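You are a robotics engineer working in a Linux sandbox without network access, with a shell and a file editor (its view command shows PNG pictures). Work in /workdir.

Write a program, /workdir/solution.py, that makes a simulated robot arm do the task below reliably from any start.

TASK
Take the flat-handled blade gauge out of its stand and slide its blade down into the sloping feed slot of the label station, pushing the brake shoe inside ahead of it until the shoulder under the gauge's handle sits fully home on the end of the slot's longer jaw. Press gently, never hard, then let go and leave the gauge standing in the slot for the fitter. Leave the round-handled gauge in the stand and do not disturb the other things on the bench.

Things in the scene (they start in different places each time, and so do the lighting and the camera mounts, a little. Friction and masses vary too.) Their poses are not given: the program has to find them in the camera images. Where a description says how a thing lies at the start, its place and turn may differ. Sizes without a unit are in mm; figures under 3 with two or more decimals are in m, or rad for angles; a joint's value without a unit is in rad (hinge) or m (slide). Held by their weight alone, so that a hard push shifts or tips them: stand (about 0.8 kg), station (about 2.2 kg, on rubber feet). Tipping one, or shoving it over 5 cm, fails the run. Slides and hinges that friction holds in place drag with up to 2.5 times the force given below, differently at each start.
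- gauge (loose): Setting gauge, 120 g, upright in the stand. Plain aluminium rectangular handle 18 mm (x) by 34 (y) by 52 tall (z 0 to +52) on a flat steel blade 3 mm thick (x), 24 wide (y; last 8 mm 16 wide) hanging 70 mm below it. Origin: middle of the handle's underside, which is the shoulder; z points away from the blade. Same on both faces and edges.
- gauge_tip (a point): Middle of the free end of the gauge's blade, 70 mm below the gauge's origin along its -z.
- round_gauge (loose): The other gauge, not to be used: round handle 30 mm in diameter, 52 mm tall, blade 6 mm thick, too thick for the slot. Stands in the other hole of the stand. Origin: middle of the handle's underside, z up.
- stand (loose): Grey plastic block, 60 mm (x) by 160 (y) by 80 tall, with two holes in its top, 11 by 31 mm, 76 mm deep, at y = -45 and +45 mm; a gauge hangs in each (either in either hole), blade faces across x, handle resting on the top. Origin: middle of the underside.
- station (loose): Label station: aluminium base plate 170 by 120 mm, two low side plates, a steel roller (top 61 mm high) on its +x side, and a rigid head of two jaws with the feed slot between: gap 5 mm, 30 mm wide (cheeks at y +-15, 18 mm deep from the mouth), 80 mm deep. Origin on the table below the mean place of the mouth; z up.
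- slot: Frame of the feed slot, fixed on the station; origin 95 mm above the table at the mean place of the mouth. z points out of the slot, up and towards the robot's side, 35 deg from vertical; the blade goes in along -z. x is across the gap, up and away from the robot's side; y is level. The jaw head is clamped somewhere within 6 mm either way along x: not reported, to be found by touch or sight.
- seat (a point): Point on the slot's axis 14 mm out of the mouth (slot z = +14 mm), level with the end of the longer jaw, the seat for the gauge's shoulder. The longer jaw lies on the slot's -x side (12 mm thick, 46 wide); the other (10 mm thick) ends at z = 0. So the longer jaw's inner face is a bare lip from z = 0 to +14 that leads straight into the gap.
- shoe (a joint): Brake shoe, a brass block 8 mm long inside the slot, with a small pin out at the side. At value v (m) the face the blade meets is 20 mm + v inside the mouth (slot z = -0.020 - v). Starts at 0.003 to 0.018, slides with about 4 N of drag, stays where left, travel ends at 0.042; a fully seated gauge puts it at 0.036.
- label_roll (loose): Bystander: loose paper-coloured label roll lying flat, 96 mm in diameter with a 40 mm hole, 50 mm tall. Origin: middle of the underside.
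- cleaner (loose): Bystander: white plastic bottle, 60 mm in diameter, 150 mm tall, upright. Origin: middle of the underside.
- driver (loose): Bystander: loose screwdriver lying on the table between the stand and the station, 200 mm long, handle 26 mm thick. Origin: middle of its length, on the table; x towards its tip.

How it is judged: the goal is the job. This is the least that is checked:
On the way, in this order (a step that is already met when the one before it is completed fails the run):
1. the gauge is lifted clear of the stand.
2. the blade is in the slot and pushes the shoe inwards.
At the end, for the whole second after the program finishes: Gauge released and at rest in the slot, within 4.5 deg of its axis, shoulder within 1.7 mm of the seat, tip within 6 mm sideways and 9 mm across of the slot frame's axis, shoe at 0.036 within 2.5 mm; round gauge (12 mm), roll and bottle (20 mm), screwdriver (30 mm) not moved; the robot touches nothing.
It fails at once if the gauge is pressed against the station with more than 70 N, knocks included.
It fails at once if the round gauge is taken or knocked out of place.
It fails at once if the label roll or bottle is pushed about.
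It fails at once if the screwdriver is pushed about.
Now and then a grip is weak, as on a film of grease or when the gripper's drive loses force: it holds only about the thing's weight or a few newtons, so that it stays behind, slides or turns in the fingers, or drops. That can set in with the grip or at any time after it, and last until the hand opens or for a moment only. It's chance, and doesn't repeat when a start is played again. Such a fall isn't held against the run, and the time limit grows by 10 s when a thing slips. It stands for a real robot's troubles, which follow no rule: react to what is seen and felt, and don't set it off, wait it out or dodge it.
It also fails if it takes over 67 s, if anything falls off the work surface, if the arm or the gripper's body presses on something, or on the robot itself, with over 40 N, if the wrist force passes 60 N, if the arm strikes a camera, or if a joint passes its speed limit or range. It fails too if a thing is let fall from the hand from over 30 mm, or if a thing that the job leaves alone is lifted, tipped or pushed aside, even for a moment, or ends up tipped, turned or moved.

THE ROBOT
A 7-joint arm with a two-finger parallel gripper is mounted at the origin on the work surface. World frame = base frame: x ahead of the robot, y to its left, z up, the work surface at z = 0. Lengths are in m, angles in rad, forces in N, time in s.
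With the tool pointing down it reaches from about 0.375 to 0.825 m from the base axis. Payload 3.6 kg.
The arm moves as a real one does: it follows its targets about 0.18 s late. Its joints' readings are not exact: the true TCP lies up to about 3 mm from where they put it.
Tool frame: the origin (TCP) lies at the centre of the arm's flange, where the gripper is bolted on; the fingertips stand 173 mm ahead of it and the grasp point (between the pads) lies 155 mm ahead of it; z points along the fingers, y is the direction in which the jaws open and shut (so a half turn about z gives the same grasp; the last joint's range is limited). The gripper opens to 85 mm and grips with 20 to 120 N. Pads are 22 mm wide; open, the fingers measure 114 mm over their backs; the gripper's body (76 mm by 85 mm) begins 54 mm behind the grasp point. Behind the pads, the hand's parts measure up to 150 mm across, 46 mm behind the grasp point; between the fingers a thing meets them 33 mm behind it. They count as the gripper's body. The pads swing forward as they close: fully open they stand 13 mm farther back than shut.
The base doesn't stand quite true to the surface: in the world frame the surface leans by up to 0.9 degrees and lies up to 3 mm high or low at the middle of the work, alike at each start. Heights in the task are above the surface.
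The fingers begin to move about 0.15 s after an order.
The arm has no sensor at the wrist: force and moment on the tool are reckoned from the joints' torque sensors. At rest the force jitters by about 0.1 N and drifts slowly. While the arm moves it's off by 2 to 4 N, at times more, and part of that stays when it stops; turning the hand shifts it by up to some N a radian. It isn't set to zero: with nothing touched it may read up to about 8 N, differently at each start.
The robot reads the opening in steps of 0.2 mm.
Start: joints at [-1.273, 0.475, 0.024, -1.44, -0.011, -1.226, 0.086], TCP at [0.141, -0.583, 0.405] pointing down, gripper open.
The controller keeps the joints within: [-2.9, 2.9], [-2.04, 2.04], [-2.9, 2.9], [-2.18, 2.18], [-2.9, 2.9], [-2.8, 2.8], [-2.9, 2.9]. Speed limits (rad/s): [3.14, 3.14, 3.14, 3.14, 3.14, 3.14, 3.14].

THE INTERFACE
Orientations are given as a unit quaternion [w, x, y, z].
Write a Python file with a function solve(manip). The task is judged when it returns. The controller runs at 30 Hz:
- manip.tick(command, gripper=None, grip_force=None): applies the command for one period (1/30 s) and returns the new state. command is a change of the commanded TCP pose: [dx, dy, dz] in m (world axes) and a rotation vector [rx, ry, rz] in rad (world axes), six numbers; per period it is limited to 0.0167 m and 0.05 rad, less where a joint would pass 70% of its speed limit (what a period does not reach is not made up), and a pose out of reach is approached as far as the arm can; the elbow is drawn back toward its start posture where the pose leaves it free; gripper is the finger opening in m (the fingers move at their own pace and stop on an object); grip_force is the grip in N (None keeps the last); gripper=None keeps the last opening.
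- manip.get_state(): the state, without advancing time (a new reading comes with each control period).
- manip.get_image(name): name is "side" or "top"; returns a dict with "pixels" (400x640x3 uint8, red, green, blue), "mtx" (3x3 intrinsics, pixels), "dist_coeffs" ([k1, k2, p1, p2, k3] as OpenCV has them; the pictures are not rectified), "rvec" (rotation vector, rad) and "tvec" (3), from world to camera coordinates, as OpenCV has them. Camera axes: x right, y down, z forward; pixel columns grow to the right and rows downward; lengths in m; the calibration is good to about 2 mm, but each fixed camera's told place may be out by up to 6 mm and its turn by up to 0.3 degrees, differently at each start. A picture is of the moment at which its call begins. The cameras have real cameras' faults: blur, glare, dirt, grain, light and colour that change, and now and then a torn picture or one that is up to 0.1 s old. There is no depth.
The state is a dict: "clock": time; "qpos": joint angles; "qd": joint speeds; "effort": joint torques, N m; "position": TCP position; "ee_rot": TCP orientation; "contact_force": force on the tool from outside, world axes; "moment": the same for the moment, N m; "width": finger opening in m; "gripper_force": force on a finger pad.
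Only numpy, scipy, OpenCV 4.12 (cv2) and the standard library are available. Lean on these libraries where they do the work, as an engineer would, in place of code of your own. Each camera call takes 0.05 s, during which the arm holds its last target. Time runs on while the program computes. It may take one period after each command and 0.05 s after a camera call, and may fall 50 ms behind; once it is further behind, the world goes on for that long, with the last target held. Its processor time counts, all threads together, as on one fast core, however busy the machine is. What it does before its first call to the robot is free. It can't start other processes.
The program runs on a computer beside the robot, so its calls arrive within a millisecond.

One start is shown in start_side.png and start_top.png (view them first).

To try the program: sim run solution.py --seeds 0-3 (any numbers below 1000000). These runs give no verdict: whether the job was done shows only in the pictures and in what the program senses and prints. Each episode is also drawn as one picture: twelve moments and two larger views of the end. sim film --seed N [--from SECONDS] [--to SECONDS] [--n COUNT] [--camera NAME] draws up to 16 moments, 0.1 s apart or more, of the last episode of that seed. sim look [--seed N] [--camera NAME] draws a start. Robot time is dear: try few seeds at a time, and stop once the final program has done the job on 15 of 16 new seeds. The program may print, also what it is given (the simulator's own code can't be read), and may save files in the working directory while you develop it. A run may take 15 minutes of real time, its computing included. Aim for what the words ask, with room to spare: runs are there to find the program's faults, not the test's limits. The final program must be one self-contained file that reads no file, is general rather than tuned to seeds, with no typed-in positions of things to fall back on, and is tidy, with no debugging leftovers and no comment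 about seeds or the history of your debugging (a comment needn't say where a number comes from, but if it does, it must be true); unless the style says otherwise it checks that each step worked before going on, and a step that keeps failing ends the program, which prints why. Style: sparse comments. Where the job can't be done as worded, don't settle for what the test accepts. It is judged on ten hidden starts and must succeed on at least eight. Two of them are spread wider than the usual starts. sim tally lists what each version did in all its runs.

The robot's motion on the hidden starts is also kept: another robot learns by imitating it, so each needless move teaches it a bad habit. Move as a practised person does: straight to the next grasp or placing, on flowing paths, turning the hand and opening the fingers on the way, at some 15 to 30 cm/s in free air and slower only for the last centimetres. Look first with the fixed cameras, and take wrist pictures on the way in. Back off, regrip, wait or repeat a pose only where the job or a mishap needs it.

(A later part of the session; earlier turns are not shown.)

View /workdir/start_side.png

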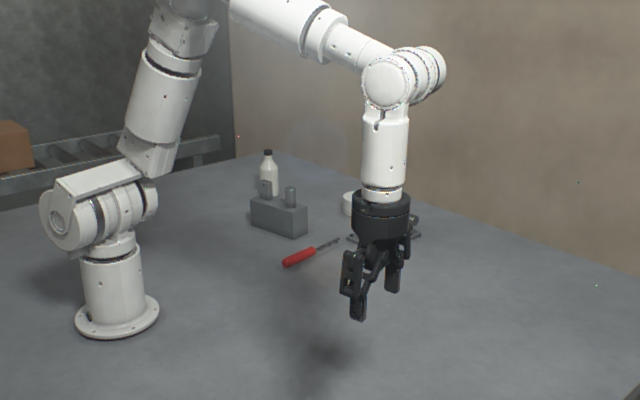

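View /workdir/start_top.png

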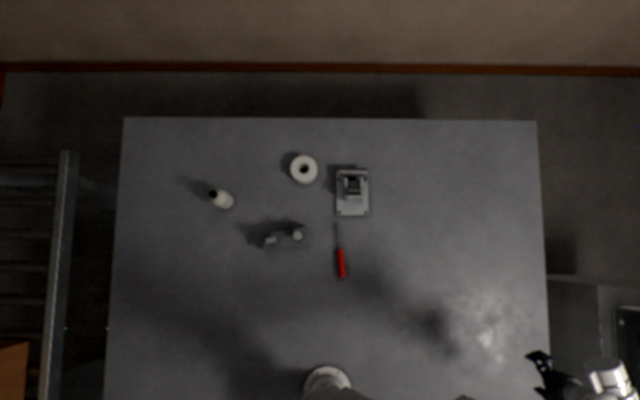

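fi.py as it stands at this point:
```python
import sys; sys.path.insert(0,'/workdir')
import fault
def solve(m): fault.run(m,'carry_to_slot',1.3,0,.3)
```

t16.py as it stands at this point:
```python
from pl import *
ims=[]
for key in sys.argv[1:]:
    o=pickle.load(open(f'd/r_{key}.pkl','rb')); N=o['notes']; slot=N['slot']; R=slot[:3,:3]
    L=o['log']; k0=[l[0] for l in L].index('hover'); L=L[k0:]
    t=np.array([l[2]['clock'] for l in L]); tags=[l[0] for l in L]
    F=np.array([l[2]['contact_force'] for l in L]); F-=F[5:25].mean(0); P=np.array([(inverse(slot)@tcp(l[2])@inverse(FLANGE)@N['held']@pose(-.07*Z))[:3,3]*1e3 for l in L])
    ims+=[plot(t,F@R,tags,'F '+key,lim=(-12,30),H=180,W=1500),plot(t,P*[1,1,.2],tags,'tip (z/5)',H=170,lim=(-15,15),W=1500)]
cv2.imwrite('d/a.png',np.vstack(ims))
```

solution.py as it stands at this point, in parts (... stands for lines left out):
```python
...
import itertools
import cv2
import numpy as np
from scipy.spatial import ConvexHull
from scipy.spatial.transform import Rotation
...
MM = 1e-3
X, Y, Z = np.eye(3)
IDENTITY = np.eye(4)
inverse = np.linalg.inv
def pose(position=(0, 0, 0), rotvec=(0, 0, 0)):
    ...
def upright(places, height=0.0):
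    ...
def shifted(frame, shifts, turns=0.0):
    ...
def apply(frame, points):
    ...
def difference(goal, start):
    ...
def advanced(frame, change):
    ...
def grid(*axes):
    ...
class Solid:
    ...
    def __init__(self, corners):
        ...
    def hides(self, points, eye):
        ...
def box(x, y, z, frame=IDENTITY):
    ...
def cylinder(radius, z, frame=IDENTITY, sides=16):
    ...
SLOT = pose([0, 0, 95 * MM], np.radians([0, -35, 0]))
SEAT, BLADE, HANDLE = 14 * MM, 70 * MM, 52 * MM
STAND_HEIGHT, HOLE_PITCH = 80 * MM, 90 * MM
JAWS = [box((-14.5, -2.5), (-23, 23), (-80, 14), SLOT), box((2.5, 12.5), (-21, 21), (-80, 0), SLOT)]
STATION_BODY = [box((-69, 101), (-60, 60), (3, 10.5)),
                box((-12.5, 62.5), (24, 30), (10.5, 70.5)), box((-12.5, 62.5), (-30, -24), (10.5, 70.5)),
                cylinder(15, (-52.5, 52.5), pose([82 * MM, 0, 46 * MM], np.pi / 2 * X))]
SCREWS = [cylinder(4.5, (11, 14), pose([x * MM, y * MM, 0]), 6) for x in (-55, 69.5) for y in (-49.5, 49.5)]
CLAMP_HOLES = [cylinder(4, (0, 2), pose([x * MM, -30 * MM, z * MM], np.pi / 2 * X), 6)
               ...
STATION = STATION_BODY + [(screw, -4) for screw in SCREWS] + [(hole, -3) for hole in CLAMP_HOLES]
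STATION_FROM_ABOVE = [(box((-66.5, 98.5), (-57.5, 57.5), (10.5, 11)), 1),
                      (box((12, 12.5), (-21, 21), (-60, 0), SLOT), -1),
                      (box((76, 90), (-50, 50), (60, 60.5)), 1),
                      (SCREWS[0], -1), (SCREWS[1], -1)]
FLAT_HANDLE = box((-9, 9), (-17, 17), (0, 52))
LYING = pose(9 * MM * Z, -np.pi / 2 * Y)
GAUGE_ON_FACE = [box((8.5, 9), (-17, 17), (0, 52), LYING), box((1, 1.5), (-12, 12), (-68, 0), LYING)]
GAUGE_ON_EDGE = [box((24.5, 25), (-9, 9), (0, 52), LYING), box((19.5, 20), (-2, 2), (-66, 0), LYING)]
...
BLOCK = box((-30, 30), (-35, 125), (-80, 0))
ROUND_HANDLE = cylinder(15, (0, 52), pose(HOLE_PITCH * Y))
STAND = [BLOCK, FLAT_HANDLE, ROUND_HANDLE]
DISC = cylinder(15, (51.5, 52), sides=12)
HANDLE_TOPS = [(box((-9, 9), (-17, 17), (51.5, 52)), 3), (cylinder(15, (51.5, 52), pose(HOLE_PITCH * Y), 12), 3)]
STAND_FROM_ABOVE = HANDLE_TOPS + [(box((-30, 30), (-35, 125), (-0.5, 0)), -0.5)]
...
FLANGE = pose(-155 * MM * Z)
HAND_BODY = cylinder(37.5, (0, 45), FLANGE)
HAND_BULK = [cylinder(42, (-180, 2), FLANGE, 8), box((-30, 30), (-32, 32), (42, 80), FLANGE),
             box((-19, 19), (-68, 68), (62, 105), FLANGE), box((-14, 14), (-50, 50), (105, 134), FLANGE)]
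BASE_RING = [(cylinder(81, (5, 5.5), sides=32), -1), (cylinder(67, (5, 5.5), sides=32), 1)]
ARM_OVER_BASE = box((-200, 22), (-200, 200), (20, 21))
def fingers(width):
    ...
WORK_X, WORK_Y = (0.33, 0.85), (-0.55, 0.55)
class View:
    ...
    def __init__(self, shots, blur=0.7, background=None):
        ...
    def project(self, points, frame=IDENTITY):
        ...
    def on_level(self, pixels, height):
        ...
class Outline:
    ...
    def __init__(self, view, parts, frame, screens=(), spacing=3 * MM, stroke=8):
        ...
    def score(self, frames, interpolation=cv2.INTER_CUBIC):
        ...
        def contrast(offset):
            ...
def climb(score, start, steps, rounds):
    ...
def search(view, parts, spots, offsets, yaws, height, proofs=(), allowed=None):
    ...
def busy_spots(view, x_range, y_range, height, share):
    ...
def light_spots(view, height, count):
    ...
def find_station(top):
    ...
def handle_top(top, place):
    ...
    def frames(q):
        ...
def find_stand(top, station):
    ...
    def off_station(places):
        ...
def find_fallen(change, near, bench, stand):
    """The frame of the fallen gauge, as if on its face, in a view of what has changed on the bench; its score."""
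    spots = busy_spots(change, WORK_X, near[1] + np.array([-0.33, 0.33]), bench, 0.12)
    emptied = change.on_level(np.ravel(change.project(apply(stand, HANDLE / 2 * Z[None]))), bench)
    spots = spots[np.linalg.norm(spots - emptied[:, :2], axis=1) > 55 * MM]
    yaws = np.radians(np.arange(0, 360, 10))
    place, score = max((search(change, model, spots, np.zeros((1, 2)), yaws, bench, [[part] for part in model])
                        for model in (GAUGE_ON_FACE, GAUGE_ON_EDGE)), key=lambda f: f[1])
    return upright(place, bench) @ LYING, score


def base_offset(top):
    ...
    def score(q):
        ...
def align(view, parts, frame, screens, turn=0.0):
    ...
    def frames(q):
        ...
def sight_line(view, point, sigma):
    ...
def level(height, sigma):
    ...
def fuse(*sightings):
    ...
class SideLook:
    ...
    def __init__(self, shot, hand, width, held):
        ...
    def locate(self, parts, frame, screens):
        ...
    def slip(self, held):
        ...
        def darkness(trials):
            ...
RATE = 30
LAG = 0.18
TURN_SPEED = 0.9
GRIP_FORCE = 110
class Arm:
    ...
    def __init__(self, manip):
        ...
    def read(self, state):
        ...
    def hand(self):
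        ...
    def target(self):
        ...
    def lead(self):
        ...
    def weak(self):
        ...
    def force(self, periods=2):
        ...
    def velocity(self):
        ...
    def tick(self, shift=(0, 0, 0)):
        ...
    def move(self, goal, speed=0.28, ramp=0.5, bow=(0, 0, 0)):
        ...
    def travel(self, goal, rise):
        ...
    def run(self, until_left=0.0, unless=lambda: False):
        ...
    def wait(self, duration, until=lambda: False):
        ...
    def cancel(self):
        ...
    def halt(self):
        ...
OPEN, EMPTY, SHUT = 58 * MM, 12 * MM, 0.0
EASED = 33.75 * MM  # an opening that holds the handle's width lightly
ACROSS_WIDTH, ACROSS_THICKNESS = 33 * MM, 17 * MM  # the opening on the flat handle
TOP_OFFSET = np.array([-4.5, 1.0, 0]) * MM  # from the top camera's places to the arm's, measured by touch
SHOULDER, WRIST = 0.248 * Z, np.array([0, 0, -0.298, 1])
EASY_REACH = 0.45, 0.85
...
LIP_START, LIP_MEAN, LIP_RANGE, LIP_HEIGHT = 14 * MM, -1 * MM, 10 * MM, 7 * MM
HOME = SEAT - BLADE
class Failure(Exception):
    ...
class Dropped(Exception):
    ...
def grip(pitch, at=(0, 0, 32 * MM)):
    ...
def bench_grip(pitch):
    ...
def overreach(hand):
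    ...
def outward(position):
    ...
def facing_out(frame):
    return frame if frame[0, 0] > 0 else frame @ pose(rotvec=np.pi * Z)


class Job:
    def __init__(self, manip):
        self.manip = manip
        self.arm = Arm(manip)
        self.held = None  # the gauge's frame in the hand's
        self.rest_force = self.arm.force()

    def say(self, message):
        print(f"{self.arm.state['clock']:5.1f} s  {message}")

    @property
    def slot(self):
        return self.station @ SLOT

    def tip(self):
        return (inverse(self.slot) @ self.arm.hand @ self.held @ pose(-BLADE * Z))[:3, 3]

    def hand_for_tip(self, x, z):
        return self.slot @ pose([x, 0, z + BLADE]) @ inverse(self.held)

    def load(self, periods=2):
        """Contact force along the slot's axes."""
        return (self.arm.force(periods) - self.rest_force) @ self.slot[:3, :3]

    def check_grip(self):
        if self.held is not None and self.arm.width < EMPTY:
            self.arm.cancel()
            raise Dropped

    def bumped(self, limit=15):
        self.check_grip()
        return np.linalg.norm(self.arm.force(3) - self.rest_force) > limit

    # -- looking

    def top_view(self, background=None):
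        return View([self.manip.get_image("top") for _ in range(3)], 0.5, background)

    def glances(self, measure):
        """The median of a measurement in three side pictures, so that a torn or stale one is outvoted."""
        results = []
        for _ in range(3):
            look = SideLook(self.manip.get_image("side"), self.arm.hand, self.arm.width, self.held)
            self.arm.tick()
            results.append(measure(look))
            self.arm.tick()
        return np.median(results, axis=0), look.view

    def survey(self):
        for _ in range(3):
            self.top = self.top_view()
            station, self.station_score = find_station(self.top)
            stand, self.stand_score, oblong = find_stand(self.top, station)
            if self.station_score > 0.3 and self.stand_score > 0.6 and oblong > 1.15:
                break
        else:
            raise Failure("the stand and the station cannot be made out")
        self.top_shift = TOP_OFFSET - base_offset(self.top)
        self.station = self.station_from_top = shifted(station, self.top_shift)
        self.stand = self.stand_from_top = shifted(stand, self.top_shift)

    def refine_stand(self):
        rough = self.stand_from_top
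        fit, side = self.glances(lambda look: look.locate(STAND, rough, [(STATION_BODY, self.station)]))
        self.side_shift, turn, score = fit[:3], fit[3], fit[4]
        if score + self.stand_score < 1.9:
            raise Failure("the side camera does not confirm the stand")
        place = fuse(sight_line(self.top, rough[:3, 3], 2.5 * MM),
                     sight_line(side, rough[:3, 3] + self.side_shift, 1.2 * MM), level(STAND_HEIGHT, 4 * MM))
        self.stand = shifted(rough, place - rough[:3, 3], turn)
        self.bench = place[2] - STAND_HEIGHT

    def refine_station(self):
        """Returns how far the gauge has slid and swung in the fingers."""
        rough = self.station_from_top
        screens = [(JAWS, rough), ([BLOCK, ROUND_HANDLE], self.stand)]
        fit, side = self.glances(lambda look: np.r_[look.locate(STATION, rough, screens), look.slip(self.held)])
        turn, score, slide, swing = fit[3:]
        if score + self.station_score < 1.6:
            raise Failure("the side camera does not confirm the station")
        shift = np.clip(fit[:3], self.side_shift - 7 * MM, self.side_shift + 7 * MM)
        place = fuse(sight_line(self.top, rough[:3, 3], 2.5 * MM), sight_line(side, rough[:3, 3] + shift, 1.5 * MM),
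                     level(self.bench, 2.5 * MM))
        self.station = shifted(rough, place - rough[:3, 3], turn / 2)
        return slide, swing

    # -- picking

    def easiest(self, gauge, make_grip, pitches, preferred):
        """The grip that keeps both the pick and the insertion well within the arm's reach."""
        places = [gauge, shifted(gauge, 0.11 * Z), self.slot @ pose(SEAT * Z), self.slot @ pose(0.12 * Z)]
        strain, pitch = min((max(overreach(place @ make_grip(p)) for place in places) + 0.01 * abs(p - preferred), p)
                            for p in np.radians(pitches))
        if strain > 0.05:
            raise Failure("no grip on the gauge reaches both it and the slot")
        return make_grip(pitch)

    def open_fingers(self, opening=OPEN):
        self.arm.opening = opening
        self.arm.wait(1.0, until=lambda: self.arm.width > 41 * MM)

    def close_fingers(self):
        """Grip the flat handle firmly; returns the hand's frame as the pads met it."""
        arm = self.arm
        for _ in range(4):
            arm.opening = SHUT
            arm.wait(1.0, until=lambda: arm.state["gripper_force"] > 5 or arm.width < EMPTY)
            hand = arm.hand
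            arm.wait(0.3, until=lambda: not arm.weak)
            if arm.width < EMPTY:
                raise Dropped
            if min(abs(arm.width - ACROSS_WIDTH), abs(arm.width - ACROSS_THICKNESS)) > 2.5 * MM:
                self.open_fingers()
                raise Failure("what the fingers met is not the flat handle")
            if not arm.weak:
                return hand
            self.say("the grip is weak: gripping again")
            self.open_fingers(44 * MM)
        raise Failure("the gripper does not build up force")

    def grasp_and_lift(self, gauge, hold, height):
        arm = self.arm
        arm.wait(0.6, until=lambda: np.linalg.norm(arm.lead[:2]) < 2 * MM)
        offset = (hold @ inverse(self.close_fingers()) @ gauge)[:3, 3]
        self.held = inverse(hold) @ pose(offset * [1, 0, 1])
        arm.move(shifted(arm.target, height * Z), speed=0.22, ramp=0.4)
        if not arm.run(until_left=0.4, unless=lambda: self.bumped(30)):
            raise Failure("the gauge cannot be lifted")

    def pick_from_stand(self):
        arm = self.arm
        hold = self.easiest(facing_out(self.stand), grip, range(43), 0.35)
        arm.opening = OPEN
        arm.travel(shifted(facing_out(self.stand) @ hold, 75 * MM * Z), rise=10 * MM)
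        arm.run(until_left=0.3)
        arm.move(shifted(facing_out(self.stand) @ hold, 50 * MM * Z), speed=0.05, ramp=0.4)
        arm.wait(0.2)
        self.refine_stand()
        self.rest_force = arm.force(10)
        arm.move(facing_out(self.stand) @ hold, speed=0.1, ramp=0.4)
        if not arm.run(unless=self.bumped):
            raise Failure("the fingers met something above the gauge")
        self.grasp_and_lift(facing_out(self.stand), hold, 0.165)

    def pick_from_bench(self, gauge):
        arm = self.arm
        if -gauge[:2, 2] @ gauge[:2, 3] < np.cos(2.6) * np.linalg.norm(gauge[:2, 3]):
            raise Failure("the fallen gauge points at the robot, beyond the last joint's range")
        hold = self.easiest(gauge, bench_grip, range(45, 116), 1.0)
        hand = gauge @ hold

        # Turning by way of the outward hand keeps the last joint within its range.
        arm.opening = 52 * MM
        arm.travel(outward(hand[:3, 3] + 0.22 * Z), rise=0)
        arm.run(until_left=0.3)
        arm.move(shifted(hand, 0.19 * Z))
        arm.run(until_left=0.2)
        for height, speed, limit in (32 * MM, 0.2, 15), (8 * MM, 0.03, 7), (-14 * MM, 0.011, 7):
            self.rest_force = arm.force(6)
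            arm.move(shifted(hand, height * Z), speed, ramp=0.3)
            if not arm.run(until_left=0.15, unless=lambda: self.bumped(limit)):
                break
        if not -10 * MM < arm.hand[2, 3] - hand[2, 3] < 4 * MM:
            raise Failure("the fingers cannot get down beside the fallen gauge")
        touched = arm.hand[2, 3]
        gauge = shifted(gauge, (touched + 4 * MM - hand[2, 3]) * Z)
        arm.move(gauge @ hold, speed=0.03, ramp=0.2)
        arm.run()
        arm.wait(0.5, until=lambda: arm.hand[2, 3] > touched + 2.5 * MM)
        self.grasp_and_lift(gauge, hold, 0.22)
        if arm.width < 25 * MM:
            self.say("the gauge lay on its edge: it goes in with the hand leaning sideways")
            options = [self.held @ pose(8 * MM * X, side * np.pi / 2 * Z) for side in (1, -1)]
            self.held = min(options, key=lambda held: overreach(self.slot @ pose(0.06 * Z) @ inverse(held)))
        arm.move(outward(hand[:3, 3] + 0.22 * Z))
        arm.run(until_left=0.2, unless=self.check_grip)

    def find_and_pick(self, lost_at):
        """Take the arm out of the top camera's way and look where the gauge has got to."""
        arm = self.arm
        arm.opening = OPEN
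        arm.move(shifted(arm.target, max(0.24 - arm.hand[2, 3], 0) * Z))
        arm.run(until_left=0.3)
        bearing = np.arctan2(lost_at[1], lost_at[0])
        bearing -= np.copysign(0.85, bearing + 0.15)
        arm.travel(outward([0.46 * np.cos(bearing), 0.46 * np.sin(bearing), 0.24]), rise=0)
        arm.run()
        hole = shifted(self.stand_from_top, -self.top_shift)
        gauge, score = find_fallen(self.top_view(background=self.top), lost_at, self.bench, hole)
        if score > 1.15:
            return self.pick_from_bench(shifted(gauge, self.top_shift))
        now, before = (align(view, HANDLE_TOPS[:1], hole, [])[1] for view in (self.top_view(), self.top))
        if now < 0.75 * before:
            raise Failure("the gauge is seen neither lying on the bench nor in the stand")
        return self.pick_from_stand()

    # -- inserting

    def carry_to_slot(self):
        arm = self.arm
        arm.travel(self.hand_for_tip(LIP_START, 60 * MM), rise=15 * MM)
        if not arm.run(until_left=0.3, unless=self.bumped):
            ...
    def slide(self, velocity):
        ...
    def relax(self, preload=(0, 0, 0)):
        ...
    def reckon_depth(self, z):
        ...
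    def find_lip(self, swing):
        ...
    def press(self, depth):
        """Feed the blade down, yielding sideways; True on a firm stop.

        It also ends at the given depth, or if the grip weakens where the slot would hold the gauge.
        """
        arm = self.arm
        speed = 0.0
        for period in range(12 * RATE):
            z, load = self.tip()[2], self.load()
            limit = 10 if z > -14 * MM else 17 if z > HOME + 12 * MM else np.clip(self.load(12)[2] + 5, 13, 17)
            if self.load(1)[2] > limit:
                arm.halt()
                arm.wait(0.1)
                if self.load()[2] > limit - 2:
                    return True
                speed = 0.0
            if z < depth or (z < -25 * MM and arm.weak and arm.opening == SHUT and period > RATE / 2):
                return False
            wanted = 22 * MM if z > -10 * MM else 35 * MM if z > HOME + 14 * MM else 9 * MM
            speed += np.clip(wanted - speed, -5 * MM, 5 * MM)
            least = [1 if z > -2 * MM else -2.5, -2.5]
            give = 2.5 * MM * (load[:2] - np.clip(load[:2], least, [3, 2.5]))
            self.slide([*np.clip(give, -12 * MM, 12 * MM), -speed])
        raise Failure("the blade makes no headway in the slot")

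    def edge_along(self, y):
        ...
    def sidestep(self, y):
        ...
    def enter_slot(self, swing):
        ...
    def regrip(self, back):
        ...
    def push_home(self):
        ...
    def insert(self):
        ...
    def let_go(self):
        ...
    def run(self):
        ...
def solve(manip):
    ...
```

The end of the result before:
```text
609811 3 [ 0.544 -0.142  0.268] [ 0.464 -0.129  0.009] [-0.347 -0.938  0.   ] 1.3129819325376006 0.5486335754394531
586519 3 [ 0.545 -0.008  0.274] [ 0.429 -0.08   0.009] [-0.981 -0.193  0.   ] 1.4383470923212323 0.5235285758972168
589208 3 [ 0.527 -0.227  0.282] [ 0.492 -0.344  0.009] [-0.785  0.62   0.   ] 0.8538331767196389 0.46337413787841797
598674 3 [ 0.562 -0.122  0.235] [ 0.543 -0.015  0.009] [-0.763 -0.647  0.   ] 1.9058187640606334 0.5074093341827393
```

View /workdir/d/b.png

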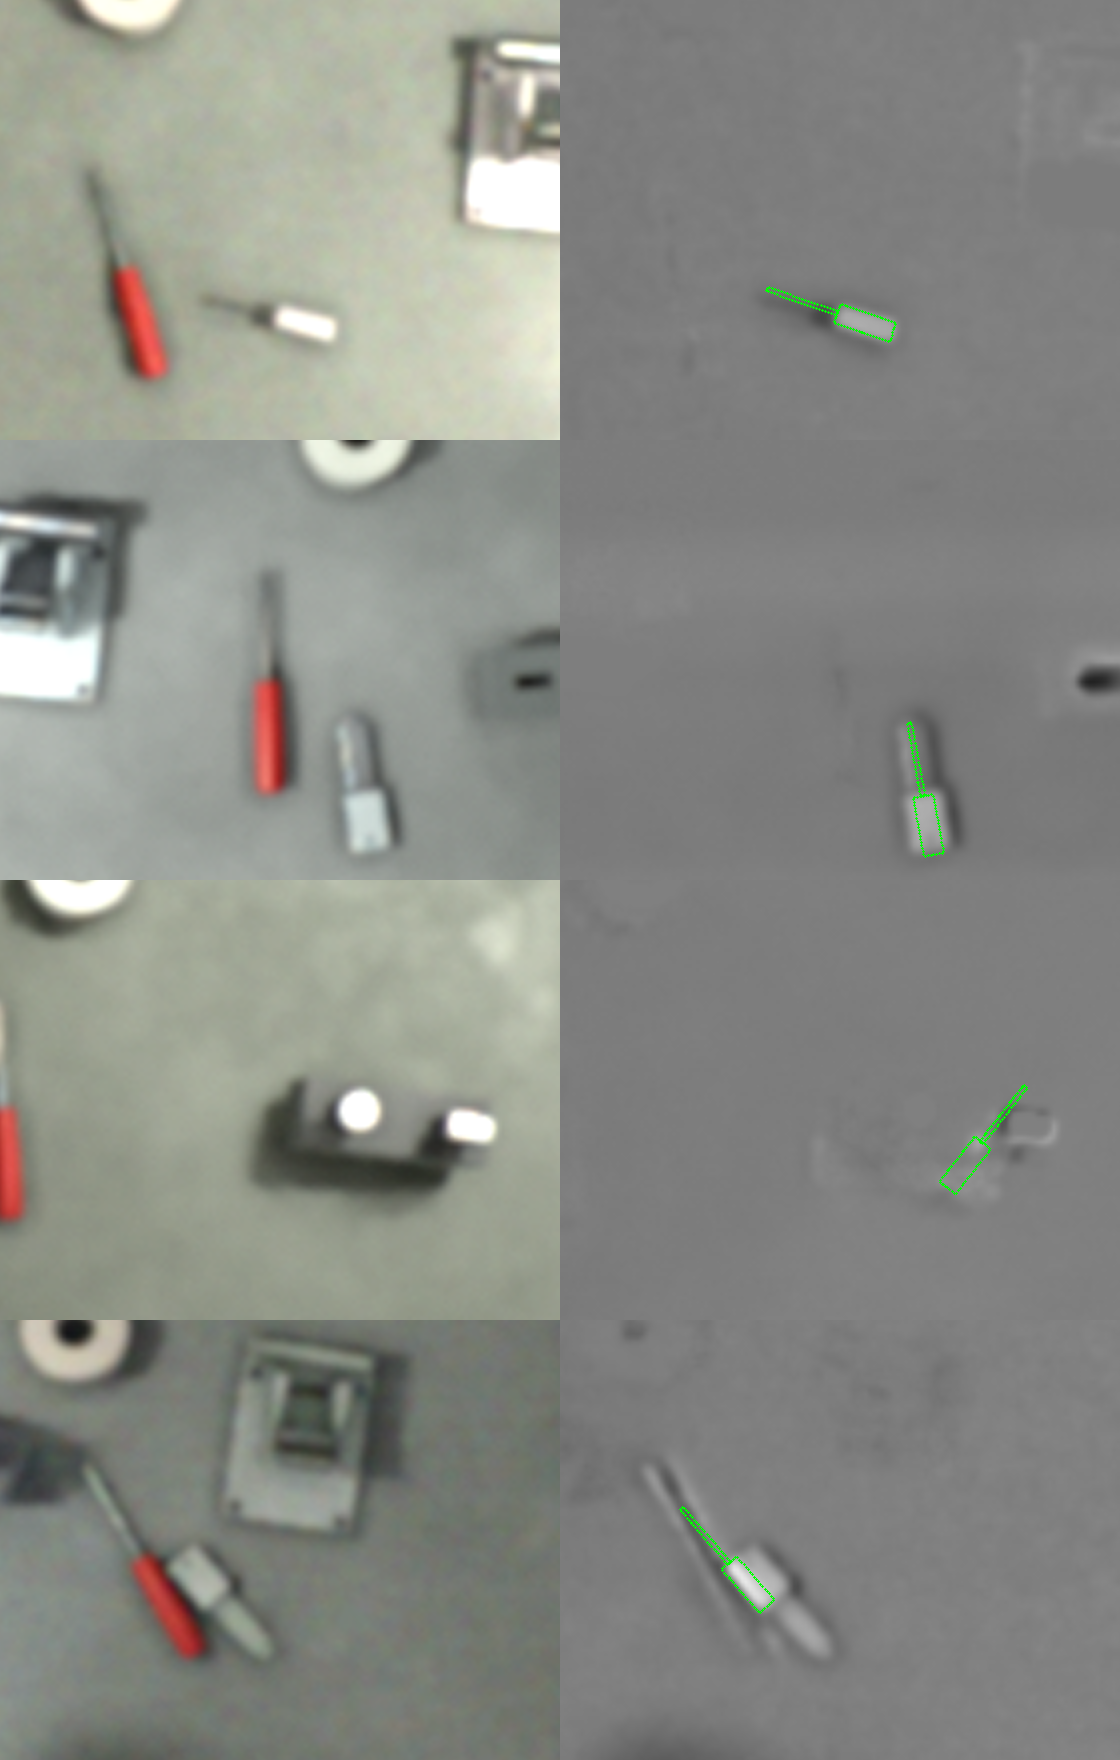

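```bash
cd /workdir && python - <<'E'
s=open('solution.py').read()
def rep(a,b):
    global s
    assert s.count(a)==1,(s.count(a),a)
    s=s.replace(a,b)
rep('''    place, score = max((search(change, model, spots, np.zeros((1, 2)), yaws, bench, [[part] for part in model])
                        for model in (GAUGE_ON_FACE, GAUGE_ON_EDGE)), key=lambda f: f[1])
''','''    on_face, on_edge = (search(change, model, spots, np.zeros((1, 2)), yaws, bench, [[part] for part in model])
                        for model in (GAUGE_ON_FACE, GAUGE_ON_EDGE))
    place, score = on_edge if on_edge[1] > 1.1 * on_face[1] else on_face
''')
a=s.index("        gauge, score = find_fallen(self.top_view"); b=s.index("    # -- inserting")
s=s[:a]+'''        now, before = (align(view, HANDLE_TOPS[:1], hole, [])[1] for view in (self.top_view(), self.top))
        if now > 0.75 * before:
            self.pick_from_stand()
            return
        gauge, score = find_fallen(self.top_view(background=self.top), lost_at, self.bench, hole)
        if score < 1.0:
            raise Failure("the gauge is seen neither in the stand nor lying on the bench")
        self.pick_from_bench(shifted(gauge, self.top_shift))

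'''+s[b:]
open('solution.py','w').write(s)
E
sim run fi.py --seeds 16;sim run fi.py --seeds 20
```

```text
seed 16: ran (33.57 s, 0.38 s of it while the program computed)
  peaks (forces smoothed over 0.04 s; joint_speed as a share of its limit): {'wrist_N': 14.89, 'joint_speed': 0.42}
  printed:
    fault over 8.2
      8.6 s  the gauge is not in the fingers
        find_lip [-2.5 -0.5  7.1] [ 5.2  0.9 -1.7] 109.8
        press [-2.1 -1.  -5.9] [ 5.6  2.3 14. ] 110.8
     27.5 s  the blade is caught 50 mm short of home
        press [ -1.4   2.5 -52.4] [ 4.1  2.  15.8] 110.9
     30.9 s  seated with 16 N, +3.6 mm from the expected depth
     32.3 s  done: the gauge stands in the slot
    key 609811
seed 16 drawn, picture: /workdir/pics/film_50_16.png
1 run
seed 20: ran (34.28 s, 0.37 s of it while the program computed)
  peaks (forces smoothed over 0.04 s; joint_speed as a share of its limit): {'wrist_N': 16.13, 'joint_speed': 0.38}
  printed:
    fault over 8.5
      8.9 s  the gauge is not in the fingers
     21.7 s  the gauge lay on its edge: it goes in with the hand leaning sideways
        find_lip [0.2 1.2 6.2] [ 5.4 -0.7  0.4] 108.4
        press [  6.2   0.2 -48.7] [ 6.6 -0.  15. ] 108.5
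     31.5 s  seated with 15 N, +7.3 mm from the expected depth
     33.0 s  done: the gauge stands in the slot
    key 587848
seed 20 drawn, picture: /workdir/pics/film_51_20.png
1 run
```

View /workdir/pics/film_51_20.png

```bash
cd /workdir && python t16.py 587848 609811
```

View /workdir/d/a.png

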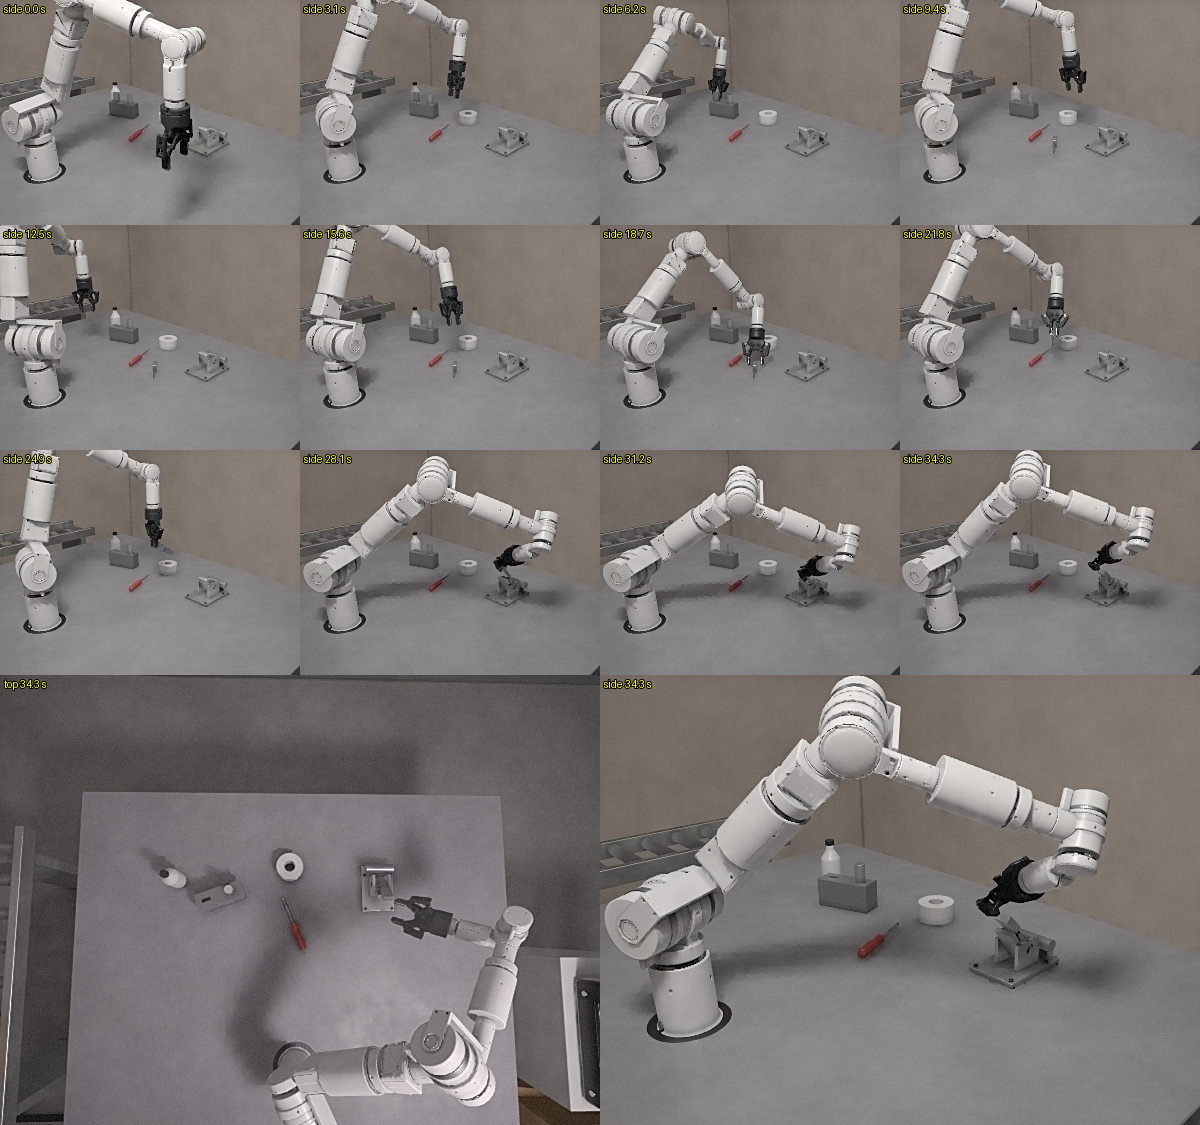

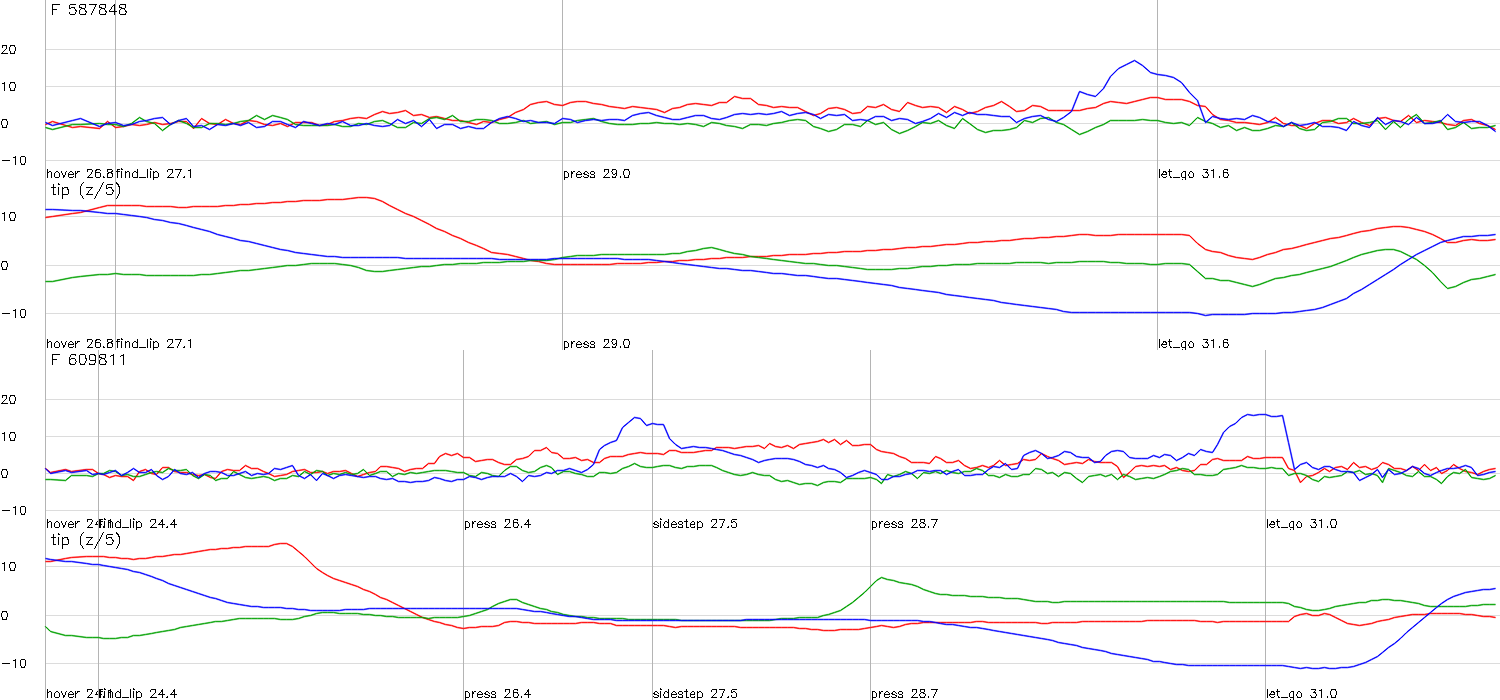

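```bash
cd /workdir && sed -i 's/np.clip(self.load(12)\[2\] + 5, 13, 17)/np.clip(self.load(12)[2] + 5, 13, 20)/' solution.py && sed -n '430,$p' solution.py; awk 'length>120' solution.py; python -m pyflakes solution.py
```

```text
        trials = grid(np.arange(0, 37, 2) * MM, np.arange(-0.06, 0.65, 0.02))
        values = darkness(trials)
        return trials[values.argmax()] if values.max() > max(unmoved + 0.35, 0.8) else np.zeros(2)


# ---------------------------------------------------------------- motion

RATE = 30
LAG = 0.18
TURN_SPEED = 0.9
GRIP_FORCE = 110


class Arm:
    """Moves the hand's frame by smooth strokes; strokes that overlap in time add up to one flowing path."""

    def __init__(self, manip):
        self.manip = manip
        self.opening = None
        self.queue = np.zeros((0, 6))
        self.hands, self.forces = [], []
        self.read(manip.get_state())
        self.targets = [self.hand] * RATE

    def read(self, state):
        self.state, self.width = state, state["width"]
        turn = Rotation.from_quat(state["ee_rot"], scalar_first=True)
        self.hands.append(pose(state["position"], turn.as_rotvec()) @ inverse(FLANGE))
        self.forces.append(np.array(state["contact_force"]))

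    @property
    def hand(self):
        return self.hands[-1]

    @property
    def target(self):
        return self.targets[-1]

    @property
    def lead(self):
        return (self.target - self.hand)[:3, 3]

    @property
    def weak(self):
        return self.state["gripper_force"] < 0.55 * GRIP_FORCE

    def force(self, periods=2):
        return np.mean(self.forces[-periods:], axis=0)

    def velocity(self):
        return (self.hand - self.hands[-4])[:3, 3] * RATE / 3

    def tick(self, shift=(0, 0, 0)):
        change = np.r_[shift, 0, 0, 0] + self.queue[:1].sum(0)
        self.queue = self.queue[1:]
        self.targets.append(advanced(self.target, change))
        command = difference(self.target @ FLANGE, self.targets[-2] @ FLANGE)
        self.read(self.manip.tick(command, gripper=self.opening, grip_force=GRIP_FORCE))

    def move(self, goal, speed=0.28, ramp=0.5, bow=(0, 0, 0)):
        """Start a stroke that makes the path end at the goal; bow bends it aside at half way."""
        change = difference(goal, advanced(self.target, self.queue.sum(0)))
        duration = max(np.linalg.norm(change[:3]) / speed, np.linalg.norm(change[3:]) / TURN_SPEED)
        pace = np.convolve(np.ones(int(duration * RATE) + 1), np.hanning(int(ramp * RATE) + 2)[1:-1])
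        share = np.r_[0, np.cumsum(pace)] / pace.sum()
        stroke = np.diff(np.outer(share, change) + np.outer(4 * share * (1 - share), np.r_[bow, 0, 0, 0]), axis=0)
        self.queue = np.pad(self.queue, ((0, max(len(stroke) - len(self.queue), 0)), (0, 0)))
        self.queue[:len(stroke)] += stroke

    def travel(self, goal, rise):
        """Start a long stroke, on an arc that keeps away from the robot's base."""
        start, end = self.target[:2, 3], goal[:2, 3]
        middle = (start + end) / 2
        radius = (np.linalg.norm(start) + np.linalg.norm(end)) / 2
        self.move(goal, ramp=0.7, bow=[*0.5 * middle * (radius / np.linalg.norm(middle) - 1), rise])

    def run(self, until_left=0.0, unless=lambda: False):
        """Follow the strokes until so many seconds of them are left; False if cut short."""
        while len(self.queue) > until_left * RATE:
            self.tick()
            if unless():
                self.halt()
                return False
        return True

    def wait(self, duration, until=lambda: False):
        for _ in range(round(duration * RATE)):
            if until():
                break
            self.tick()

    def cancel(self):
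        self.queue = self.queue[:0]

    def halt(self):
        """Drop the strokes and take back what the lagging arm has yet to carry out."""
        self.cancel()
        self.move(self.targets[-round(LAG * RATE)], speed=0.4, ramp=1 / RATE)
        self.run()


# ---------------------------------------------------------------- the job

OPEN, EMPTY, SHUT = 58 * MM, 12 * MM, 0.0
EASED = 33.75 * MM  # an opening that holds the handle's width lightly
ACROSS_WIDTH, ACROSS_THICKNESS = 33 * MM, 17 * MM  # the opening on the flat handle
TOP_OFFSET = np.array([-4.5, 1.0, 0]) * MM  # from the top camera's places to the arm's, measured by touch
SHOULDER, WRIST = 0.248 * Z, np.array([0, 0, -0.298, 1])
EASY_REACH = 0.45, 0.85
# Places of the blade's tip in the slot's frame.
LIP_START, LIP_MEAN, LIP_RANGE, LIP_HEIGHT = 14 * MM, -1 * MM, 10 * MM, 7 * MM
HOME = SEAT - BLADE


class Failure(Exception):
    """The job cannot go on."""


class Dropped(Exception):
    """The gauge is not in the fingers."""


def grip(pitch, at=(0, 0, 32 * MM)):
    """The hand's frame in the gauge's: jaws across the handle's width, wrist leaning to the gauge's +x."""
    return pose(at, pitch * Y) @ pose(rotvec=np.pi * X)


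def bench_grip(pitch):
    """A grip on the lying gauge with the fingertips just clear of the bench."""
    return grip(pitch, np.array([17 * np.sin(pitch) + 11 * abs(np.cos(pitch)) - 7, 0, 35]) * MM)


def overreach(hand):
    distance = np.linalg.norm((hand @ WRIST)[:3] - SHOULDER)
    return max(EASY_REACH[0] - distance, distance - EASY_REACH[1], 0)


def outward(position):
    """The hand pointing down, with its last joint in the middle of its range."""
    return pose(position, np.arctan2(position[1], position[0]) * Z) @ pose(rotvec=np.pi * X)


def facing_out(frame):
    return frame if frame[0, 0] > 0 else frame @ pose(rotvec=np.pi * Z)


class Job:
    def __init__(self, manip):
        self.manip = manip
        self.arm = Arm(manip)
        self.held = None  # the gauge's frame in the hand's
        self.rest_force = self.arm.force()

    def say(self, message):
        print(f"{self.arm.state['clock']:5.1f} s  {message}")

    @property
    def slot(self):
        return self.station @ SLOT

    def tip(self):
        return (inverse(self.slot) @ self.arm.hand @ self.held @ pose(-BLADE * Z))[:3, 3]

    def hand_for_tip(self, x, z):
        return self.slot @ pose([x, 0, z + BLADE]) @ inverse(self.held)

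    def load(self, periods=2):
        """Contact force along the slot's axes."""
        return (self.arm.force(periods) - self.rest_force) @ self.slot[:3, :3]

    def check_grip(self):
        if self.held is not None and self.arm.width < EMPTY:
            self.arm.cancel()
            raise Dropped

    def bumped(self, limit=15):
        self.check_grip()
        return np.linalg.norm(self.arm.force(3) - self.rest_force) > limit

    # -- looking

    def top_view(self, background=None):
        return View([self.manip.get_image("top") for _ in range(3)], 0.5, background)

    def glances(self, measure):
        """The median of a measurement in three side pictures, so that a torn or stale one is outvoted."""
        results = []
        for _ in range(3):
            look = SideLook(self.manip.get_image("side"), self.arm.hand, self.arm.width, self.held)
            self.arm.tick()
            results.append(measure(look))
            self.arm.tick()
        return np.median(results, axis=0), look.view

    def survey(self):
        for _ in range(3):
            self.top = self.top_view()
            station, self.station_score = find_station(self.top)
            stand, self.stand_score, oblong = find_stand(self.top, station)
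            if self.station_score > 0.3 and self.stand_score > 0.6 and oblong > 1.15:
                break
        else:
            raise Failure("the stand and the station cannot be made out")
        self.top_shift = TOP_OFFSET - base_offset(self.top)
        self.station = self.station_from_top = shifted(station, self.top_shift)
        self.stand = self.stand_from_top = shifted(stand, self.top_shift)

    def refine_stand(self):
        rough = self.stand_from_top
        fit, side = self.glances(lambda look: look.locate(STAND, rough, [(STATION_BODY, self.station)]))
        self.side_shift, turn, score = fit[:3], fit[3], fit[4]
        if score + self.stand_score < 1.9:
            raise Failure("the side camera does not confirm the stand")
        place = fuse(sight_line(self.top, rough[:3, 3], 2.5 * MM),
                     sight_line(side, rough[:3, 3] + self.side_shift, 1.2 * MM), level(STAND_HEIGHT, 4 * MM))
        self.stand = shifted(rough, place - rough[:3, 3], turn)
        self.bench = place[2] - STAND_HEIGHT

    def refine_station(self):
        """Returns how far the gauge has slid and swung in the fingers."""
        rough = self.station_from_top
        screens = [(JAWS, rough), ([BLOCK, ROUND_HANDLE], self.stand)]
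        fit, side = self.glances(lambda look: np.r_[look.locate(STATION, rough, screens), look.slip(self.held)])
        turn, score, slide, swing = fit[3:]
        if score + self.station_score < 1.6:
            raise Failure("the side camera does not confirm the station")
        shift = np.clip(fit[:3], self.side_shift - 7 * MM, self.side_shift + 7 * MM)
        place = fuse(sight_line(self.top, rough[:3, 3], 2.5 * MM), sight_line(side, rough[:3, 3] + shift, 1.5 * MM),
                     level(self.bench, 2.5 * MM))
        self.station = shifted(rough, place - rough[:3, 3], turn / 2)
        return slide, swing

    # -- picking

    def easiest(self, gauge, make_grip, pitches, preferred):
        """The grip that keeps both the pick and the insertion well within the arm's reach."""
        places = [gauge, shifted(gauge, 0.11 * Z), self.slot @ pose(SEAT * Z), self.slot @ pose(0.12 * Z)]
        strain, pitch = min((max(overreach(place @ make_grip(p)) for place in places) + 0.01 * abs(p - preferred), p)
                            for p in np.radians(pitches))
        if strain > 0.05:
            raise Failure("no grip on the gauge reaches both it and the slot")
        return make_grip(pitch)

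    def open_fingers(self, opening=OPEN):
        self.arm.opening = opening
        self.arm.wait(1.0, until=lambda: self.arm.width > 41 * MM)

    def close_fingers(self):
        """Grip the flat handle firmly; returns the hand's frame as the pads met it."""
        arm = self.arm
        for _ in range(4):
            arm.opening = SHUT
            arm.wait(1.0, until=lambda: arm.state["gripper_force"] > 5 or arm.width < EMPTY)
            hand = arm.hand
            arm.wait(0.3, until=lambda: not arm.weak)
            if arm.width < EMPTY:
                raise Dropped
            if min(abs(arm.width - ACROSS_WIDTH), abs(arm.width - ACROSS_THICKNESS)) > 2.5 * MM:
                self.open_fingers()
                raise Failure("what the fingers met is not the flat handle")
            if not arm.weak:
                return hand
            self.say("the grip is weak: gripping again")
            self.open_fingers(44 * MM)
        raise Failure("the gripper does not build up force")

    def grasp_and_lift(self, gauge, hold, height):
        arm = self.arm
        arm.wait(0.6, until=lambda: np.linalg.norm(arm.lead[:2]) < 2 * MM)
        offset = (hold @ inverse(self.close_fingers()) @ gauge)[:3, 3]
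        self.held = inverse(hold) @ pose(offset * [1, 0, 1])
        arm.move(shifted(arm.target, height * Z), speed=0.22, ramp=0.4)
        if not arm.run(until_left=0.4, unless=lambda: self.bumped(30)):
            raise Failure("the gauge cannot be lifted")

    def pick_from_stand(self):
        arm = self.arm
        hold = self.easiest(facing_out(self.stand), grip, range(43), 0.35)
        arm.opening = OPEN
        arm.travel(shifted(facing_out(self.stand) @ hold, 75 * MM * Z), rise=10 * MM)
        arm.run(until_left=0.3)
        arm.move(shifted(facing_out(self.stand) @ hold, 50 * MM * Z), speed=0.05, ramp=0.4)
        arm.wait(0.2)
        self.refine_stand()
        self.rest_force = arm.force(10)
        arm.move(facing_out(self.stand) @ hold, speed=0.1, ramp=0.4)
        if not arm.run(unless=self.bumped):
            raise Failure("the fingers met something above the gauge")
        self.grasp_and_lift(facing_out(self.stand), hold, 0.165)

    def pick_from_bench(self, gauge):
        arm = self.arm
        if -gauge[:2, 2] @ gauge[:2, 3] < np.cos(2.6) * np.linalg.norm(gauge[:2, 3]):
            raise Failure("the fallen gauge points at the robot, beyond the last joint's range")
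        hold = self.easiest(gauge, bench_grip, range(45, 116), 1.0)
        hand = gauge @ hold

        # Turning by way of the outward hand keeps the last joint within its range.
        arm.opening = 52 * MM
        arm.travel(outward(hand[:3, 3] + 0.22 * Z), rise=0)
        arm.run(until_left=0.3)
        arm.move(shifted(hand, 0.19 * Z))
        arm.run(until_left=0.2)
        for height, speed, limit in (32 * MM, 0.2, 15), (8 * MM, 0.03, 7), (-14 * MM, 0.011, 7):
            self.rest_force = arm.force(6)
            arm.move(shifted(hand, height * Z), speed, ramp=0.3)
            if not arm.run(until_left=0.15, unless=lambda: self.bumped(limit)):
                break
        if not -10 * MM < arm.hand[2, 3] - hand[2, 3] < 4 * MM:
            raise Failure("the fingers cannot get down beside the fallen gauge")
        touched = arm.hand[2, 3]
        gauge = shifted(gauge, (touched + 4 * MM - hand[2, 3]) * Z)
        arm.move(gauge @ hold, speed=0.03, ramp=0.2)
        arm.run()
        arm.wait(0.5, until=lambda: arm.hand[2, 3] > touched + 2.5 * MM)
        self.grasp_and_lift(gauge, hold, 0.22)
        if arm.width < 25 * MM:
            self.say("the gauge lay on its edge: it goes in with the hand leaning sideways")
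            options = [self.held @ pose(8 * MM * X, side * np.pi / 2 * Z) for side in (1, -1)]
            self.held = min(options, key=lambda held: overreach(self.slot @ pose(0.06 * Z) @ inverse(held)))
        arm.move(outward(hand[:3, 3] + 0.22 * Z))
        arm.run(until_left=0.2, unless=self.check_grip)

    def find_and_pick(self, lost_at):
        """Take the arm out of the top camera's way and look where the gauge has got to."""
        arm = self.arm
        arm.opening = OPEN
        arm.move(shifted(arm.target, max(0.24 - arm.hand[2, 3], 0) * Z))
        arm.run(until_left=0.3)
        bearing = np.arctan2(lost_at[1], lost_at[0])
        bearing -= np.copysign(0.85, bearing + 0.15)
        arm.travel(outward([0.46 * np.cos(bearing), 0.46 * np.sin(bearing), 0.24]), rise=0)
        arm.run()
        hole = shifted(self.stand_from_top, -self.top_shift)
        now, before = (align(view, HANDLE_TOPS[:1], hole, [])[1] for view in (self.top_view(), self.top))
        if now > 0.75 * before:
            self.pick_from_stand()
            return
        gauge, score = find_fallen(self.top_view(background=self.top), lost_at, self.bench, hole)
        if score < 1.0:
            raise Failure("the gauge is seen neither in the stand nor lying on the bench")
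        self.pick_from_bench(shifted(gauge, self.top_shift))

    # -- inserting

    def carry_to_slot(self):
        arm = self.arm
        arm.travel(self.hand_for_tip(LIP_START, 60 * MM), rise=15 * MM)
        if not arm.run(until_left=0.3, unless=self.bumped):
            raise Failure("the gauge met something on the way to the station")
        arm.move(self.hand_for_tip(LIP_START, 40 * MM), speed=0.04, ramp=0.4)
        arm.wait(0.2)

    def slide(self, velocity):
        self.arm.tick(self.slot[:3, :3] @ velocity / RATE)
        self.check_grip()

    def relax(self, preload=(0, 0, 0)):
        """Put the target where the hand really is, or a little off that along the slot's axes."""
        self.arm.tick(self.slot[:3, :3] @ preload - self.arm.lead)

    def reckon_depth(self, z):
        """The tip is known by touch to be at this height in the slot's frame."""
        self.held = self.held @ pose((z - self.tip()[2]) * Z)

    def find_lip(self, swing):
        """Lower the tip in front of the longer jaw and bring it across; True if it is felt to touch.

        A gauge that has swung down is held lightly, and the lip turns it straight again.
        """
        arm = self.arm
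        radius = inverse(self.held)[2, 3] + BLADE
        behind, above = radius * np.sin(swing), radius * (1 - np.cos(swing))
        self.rest_force = arm.force(10)
        if swing:
            arm.move(self.hand_for_tip(LIP_START + behind, 40 * MM), speed=0.1, ramp=0.4)
            arm.run(until_left=0.1)
        for _ in range(3):
            arm.move(self.hand_for_tip(LIP_START + behind, LIP_HEIGHT - above), speed=0.06, ramp=0.4)
            arm.wait(2.0, until=lambda: self.load()[2] > 8 or self.tip()[2] < LIP_HEIGHT - above + 5 * MM)
            if self.load()[2] <= 8:
                break
            arm.halt()
            self.say("the tip met the shorter jaw")
            self.reckon_depth(-above)
            self.relax([0, 0, 3 * MM])
            arm.wait(0.4, until=lambda: self.load()[2] < 4)
        else:
            raise Failure("the tip cannot be brought in front of the lip")

        arm.opening = EASED if swing else SHUT
        self.rest_force = arm.force(10)
        speed, across = 18 * MM, self.slot[:3, 0]
        for period in range(6 * RATE):
            out = self.tip()[0] - LIP_MEAN
            push, _, up = self.load()
            stalled = period > 14 and -arm.velocity() @ across < 0.3 * speed
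            felt = push - 0.6 * max(up, 0) > (9 if swing else 2.2 if stalled else 5)
            if felt or out < -LIP_RANGE * (0.45 if arm.weak else 1):
                arm.tick(-across * (arm.lead @ across + 1.5 * MM))
                return felt
            rise = speed * out / radius if 0 < out < behind else 0
            self.slide([-speed * min((period + 1) / 5, 1), 0, rise + 4 * MM * max(up - 3.5, 0)])
        raise Failure("the tip makes no headway towards the lip")

    def press(self, depth):
        """Feed the blade down, yielding sideways; True on a firm stop.

        It also ends at the given depth, or if the grip weakens where the slot would hold the gauge.
        """
        arm = self.arm
        speed = 0.0
        for period in range(12 * RATE):
            z, load = self.tip()[2], self.load()
            limit = 10 if z > -14 * MM else 17 if z > HOME + 12 * MM else np.clip(self.load(12)[2] + 5, 13, 20)
            if self.load(1)[2] > limit:
                arm.halt()
                arm.wait(0.1)
                if self.load()[2] > limit - 2:
                    return True
                speed = 0.0
            if z < depth or (z < -25 * MM and arm.weak and arm.opening == SHUT and period > RATE / 2):
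                return False
            wanted = 22 * MM if z > -10 * MM else 35 * MM if z > HOME + 14 * MM else 9 * MM
            speed += np.clip(wanted - speed, -5 * MM, 5 * MM)
            least = [1 if z > -2 * MM else -2.5, -2.5]
            give = 2.5 * MM * (load[:2] - np.clip(load[:2], least, [3, 2.5]))
            self.slide([*np.clip(give, -12 * MM, 12 * MM), -speed])
        raise Failure("the blade makes no headway in the slot")

    def edge_along(self, y):
        """Move the tip along the slot's width; False if a cheek stops it."""
        side, resting = np.sign(y - self.tip()[1]), self.load(4)[1]
        for _ in range(3 * RATE):
            if side * (y - self.tip()[1]) < 2 * MM:
                return True
            if side * (resting - self.load()[1]) > 6 + max(side * resting, 0):
                return False
            self.slide([0, side * 14 * MM, 0])
        return False

    def sidestep(self, y):
        """Ease off and try another place along the slot's width, or its middle once a cheek is felt."""
        self.relax([-1 * MM, 0, 2.5 * MM])
        self.arm.wait(0.25)
        if not self.edge_along(y):
            cheek = self.tip()[1]
            self.relax([-1 * MM, 0, 0])
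            self.edge_along(cheek - np.copysign(7 * MM, y - cheek))
        self.relax([-1 * MM, 0, 0])

    def enter_slot(self, swing):
        arm = self.arm
        for _ in range(2):
            if self.find_lip(swing):
                return
            self.say("no lip felt: the gauge yields in the fingers or passed above it")
            if not self.press(-4 * MM) or self.tip()[2] < 1 * MM:
                arm.move(shifted(arm.target, self.slot[:3, 0] * (LIP_MEAN - self.tip()[0])), speed=0.04, ramp=0.2)
                return
            self.reckon_depth(SEAT)
            for x in (self.tip()[0], LIP_START):
                arm.move(self.hand_for_tip(x, SEAT + 8 * MM), speed=0.06, ramp=0.3)
                arm.run()
        raise Failure("the slot's lip cannot be found")

    def regrip(self, back):
        """Let the slot hold the gauge and take it afresh, centred on the handle and so far back along it."""
        arm = self.arm
        self.relax()
        self.open_fingers(48 * MM)
        off_centre = inverse(self.held)[:3, 3] * [1, 1, 0]
        change = back * Z - off_centre
        if np.linalg.norm(change) > 4 * MM:
            self.held = self.held @ pose(off_centre)
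            arm.move(shifted(arm.target, self.slot[:3, :3] @ change), speed=0.03, ramp=0.3)
            arm.run(unless=lambda: self.load()[2] > 15)
            arm.wait(0.3)
        self.close_fingers()

    def push_home(self):
        """Push until the shoulder is felt to land where the seat is expected."""
        arm = self.arm
        sidesteps, regrips = [5 * MM, -5 * MM, 10 * MM, -10 * MM], 6
        while True:
            stopped = arm.opening == EASED and self.press(-20 * MM)
            if not stopped:
                arm.opening = SHUT
                stopped = self.press(HOME - 7 * MM)
            short = self.tip()[2] - HOME
            if stopped and short > 30 * MM:
                if not sidesteps:
                    raise Failure("the blade does not go into the slot")
                self.say(f"the blade is caught {short / MM:.0f} mm short of home")
                self.sidestep(sidesteps.pop(0))
            elif stopped and -6 * MM < short < 10 * MM:
                self.say(f"seated with {self.load()[2]:.0f} N, {short / MM:+.1f} mm from the expected depth")
                return
            elif regrips:
                regrips -= 1
                slid = stopped or short < 0
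                self.say("the handle has slid in the fingers" if slid else "the grip has gone weak")
                self.regrip(5 * MM - short if slid else 0.0)
            else:
                raise Failure("the gauge keeps sliding in the fingers")

    def insert(self):
        slide, swing = self.refine_station()
        self.check_grip()
        if self.arm.width < 25 * MM:
            slide = swing = 0.0
        if slide or swing:
            self.say(f"the gauge has slid {slide / MM:.0f} mm and swung {np.degrees(swing):.0f} deg in the fingers")
            self.held = self.held @ pose(-slide * Z)
        self.enter_slot(swing if swing > 0.07 else 0.0)
        self.push_home()

    def let_go(self):
        arm = self.arm
        arm.opening, self.held = OPEN, None
        self.relax()
        self.open_fingers()
        if arm.width < 41 * MM:
            raise Failure("the fingers do not open")
        arm.move(shifted(arm.target, 0.08 * self.slot[:3, 2]), speed=0.18)
        arm.run()
        arm.wait(LAG)

    def run(self):
        self.survey()
        lost_at = None
        for _ in range(4):
            try:
                if lost_at is None:
                    self.pick_from_stand()
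                else:
                    self.find_and_pick(lost_at)
                self.carry_to_slot()
                self.insert()
                break
            except Dropped:
                self.say("the gauge is not in the fingers")
                over_hole = np.linalg.norm((self.arm.hand - self.stand)[:2, 3]) < 50 * MM
                lost_at = None if over_hole and self.held is not None else self.arm.hand[:3, 3]
                self.held = None
        else:
            raise Failure("the gauge was lost again and again")
        self.let_go()
        self.say("done: the gauge stands in the slot")


def solve(manip):
    job = Job(manip)
    try:
        job.run()
    except Failure as failure:
        job.arm.halt()
        job.say(f"stopped: {failure}")
```

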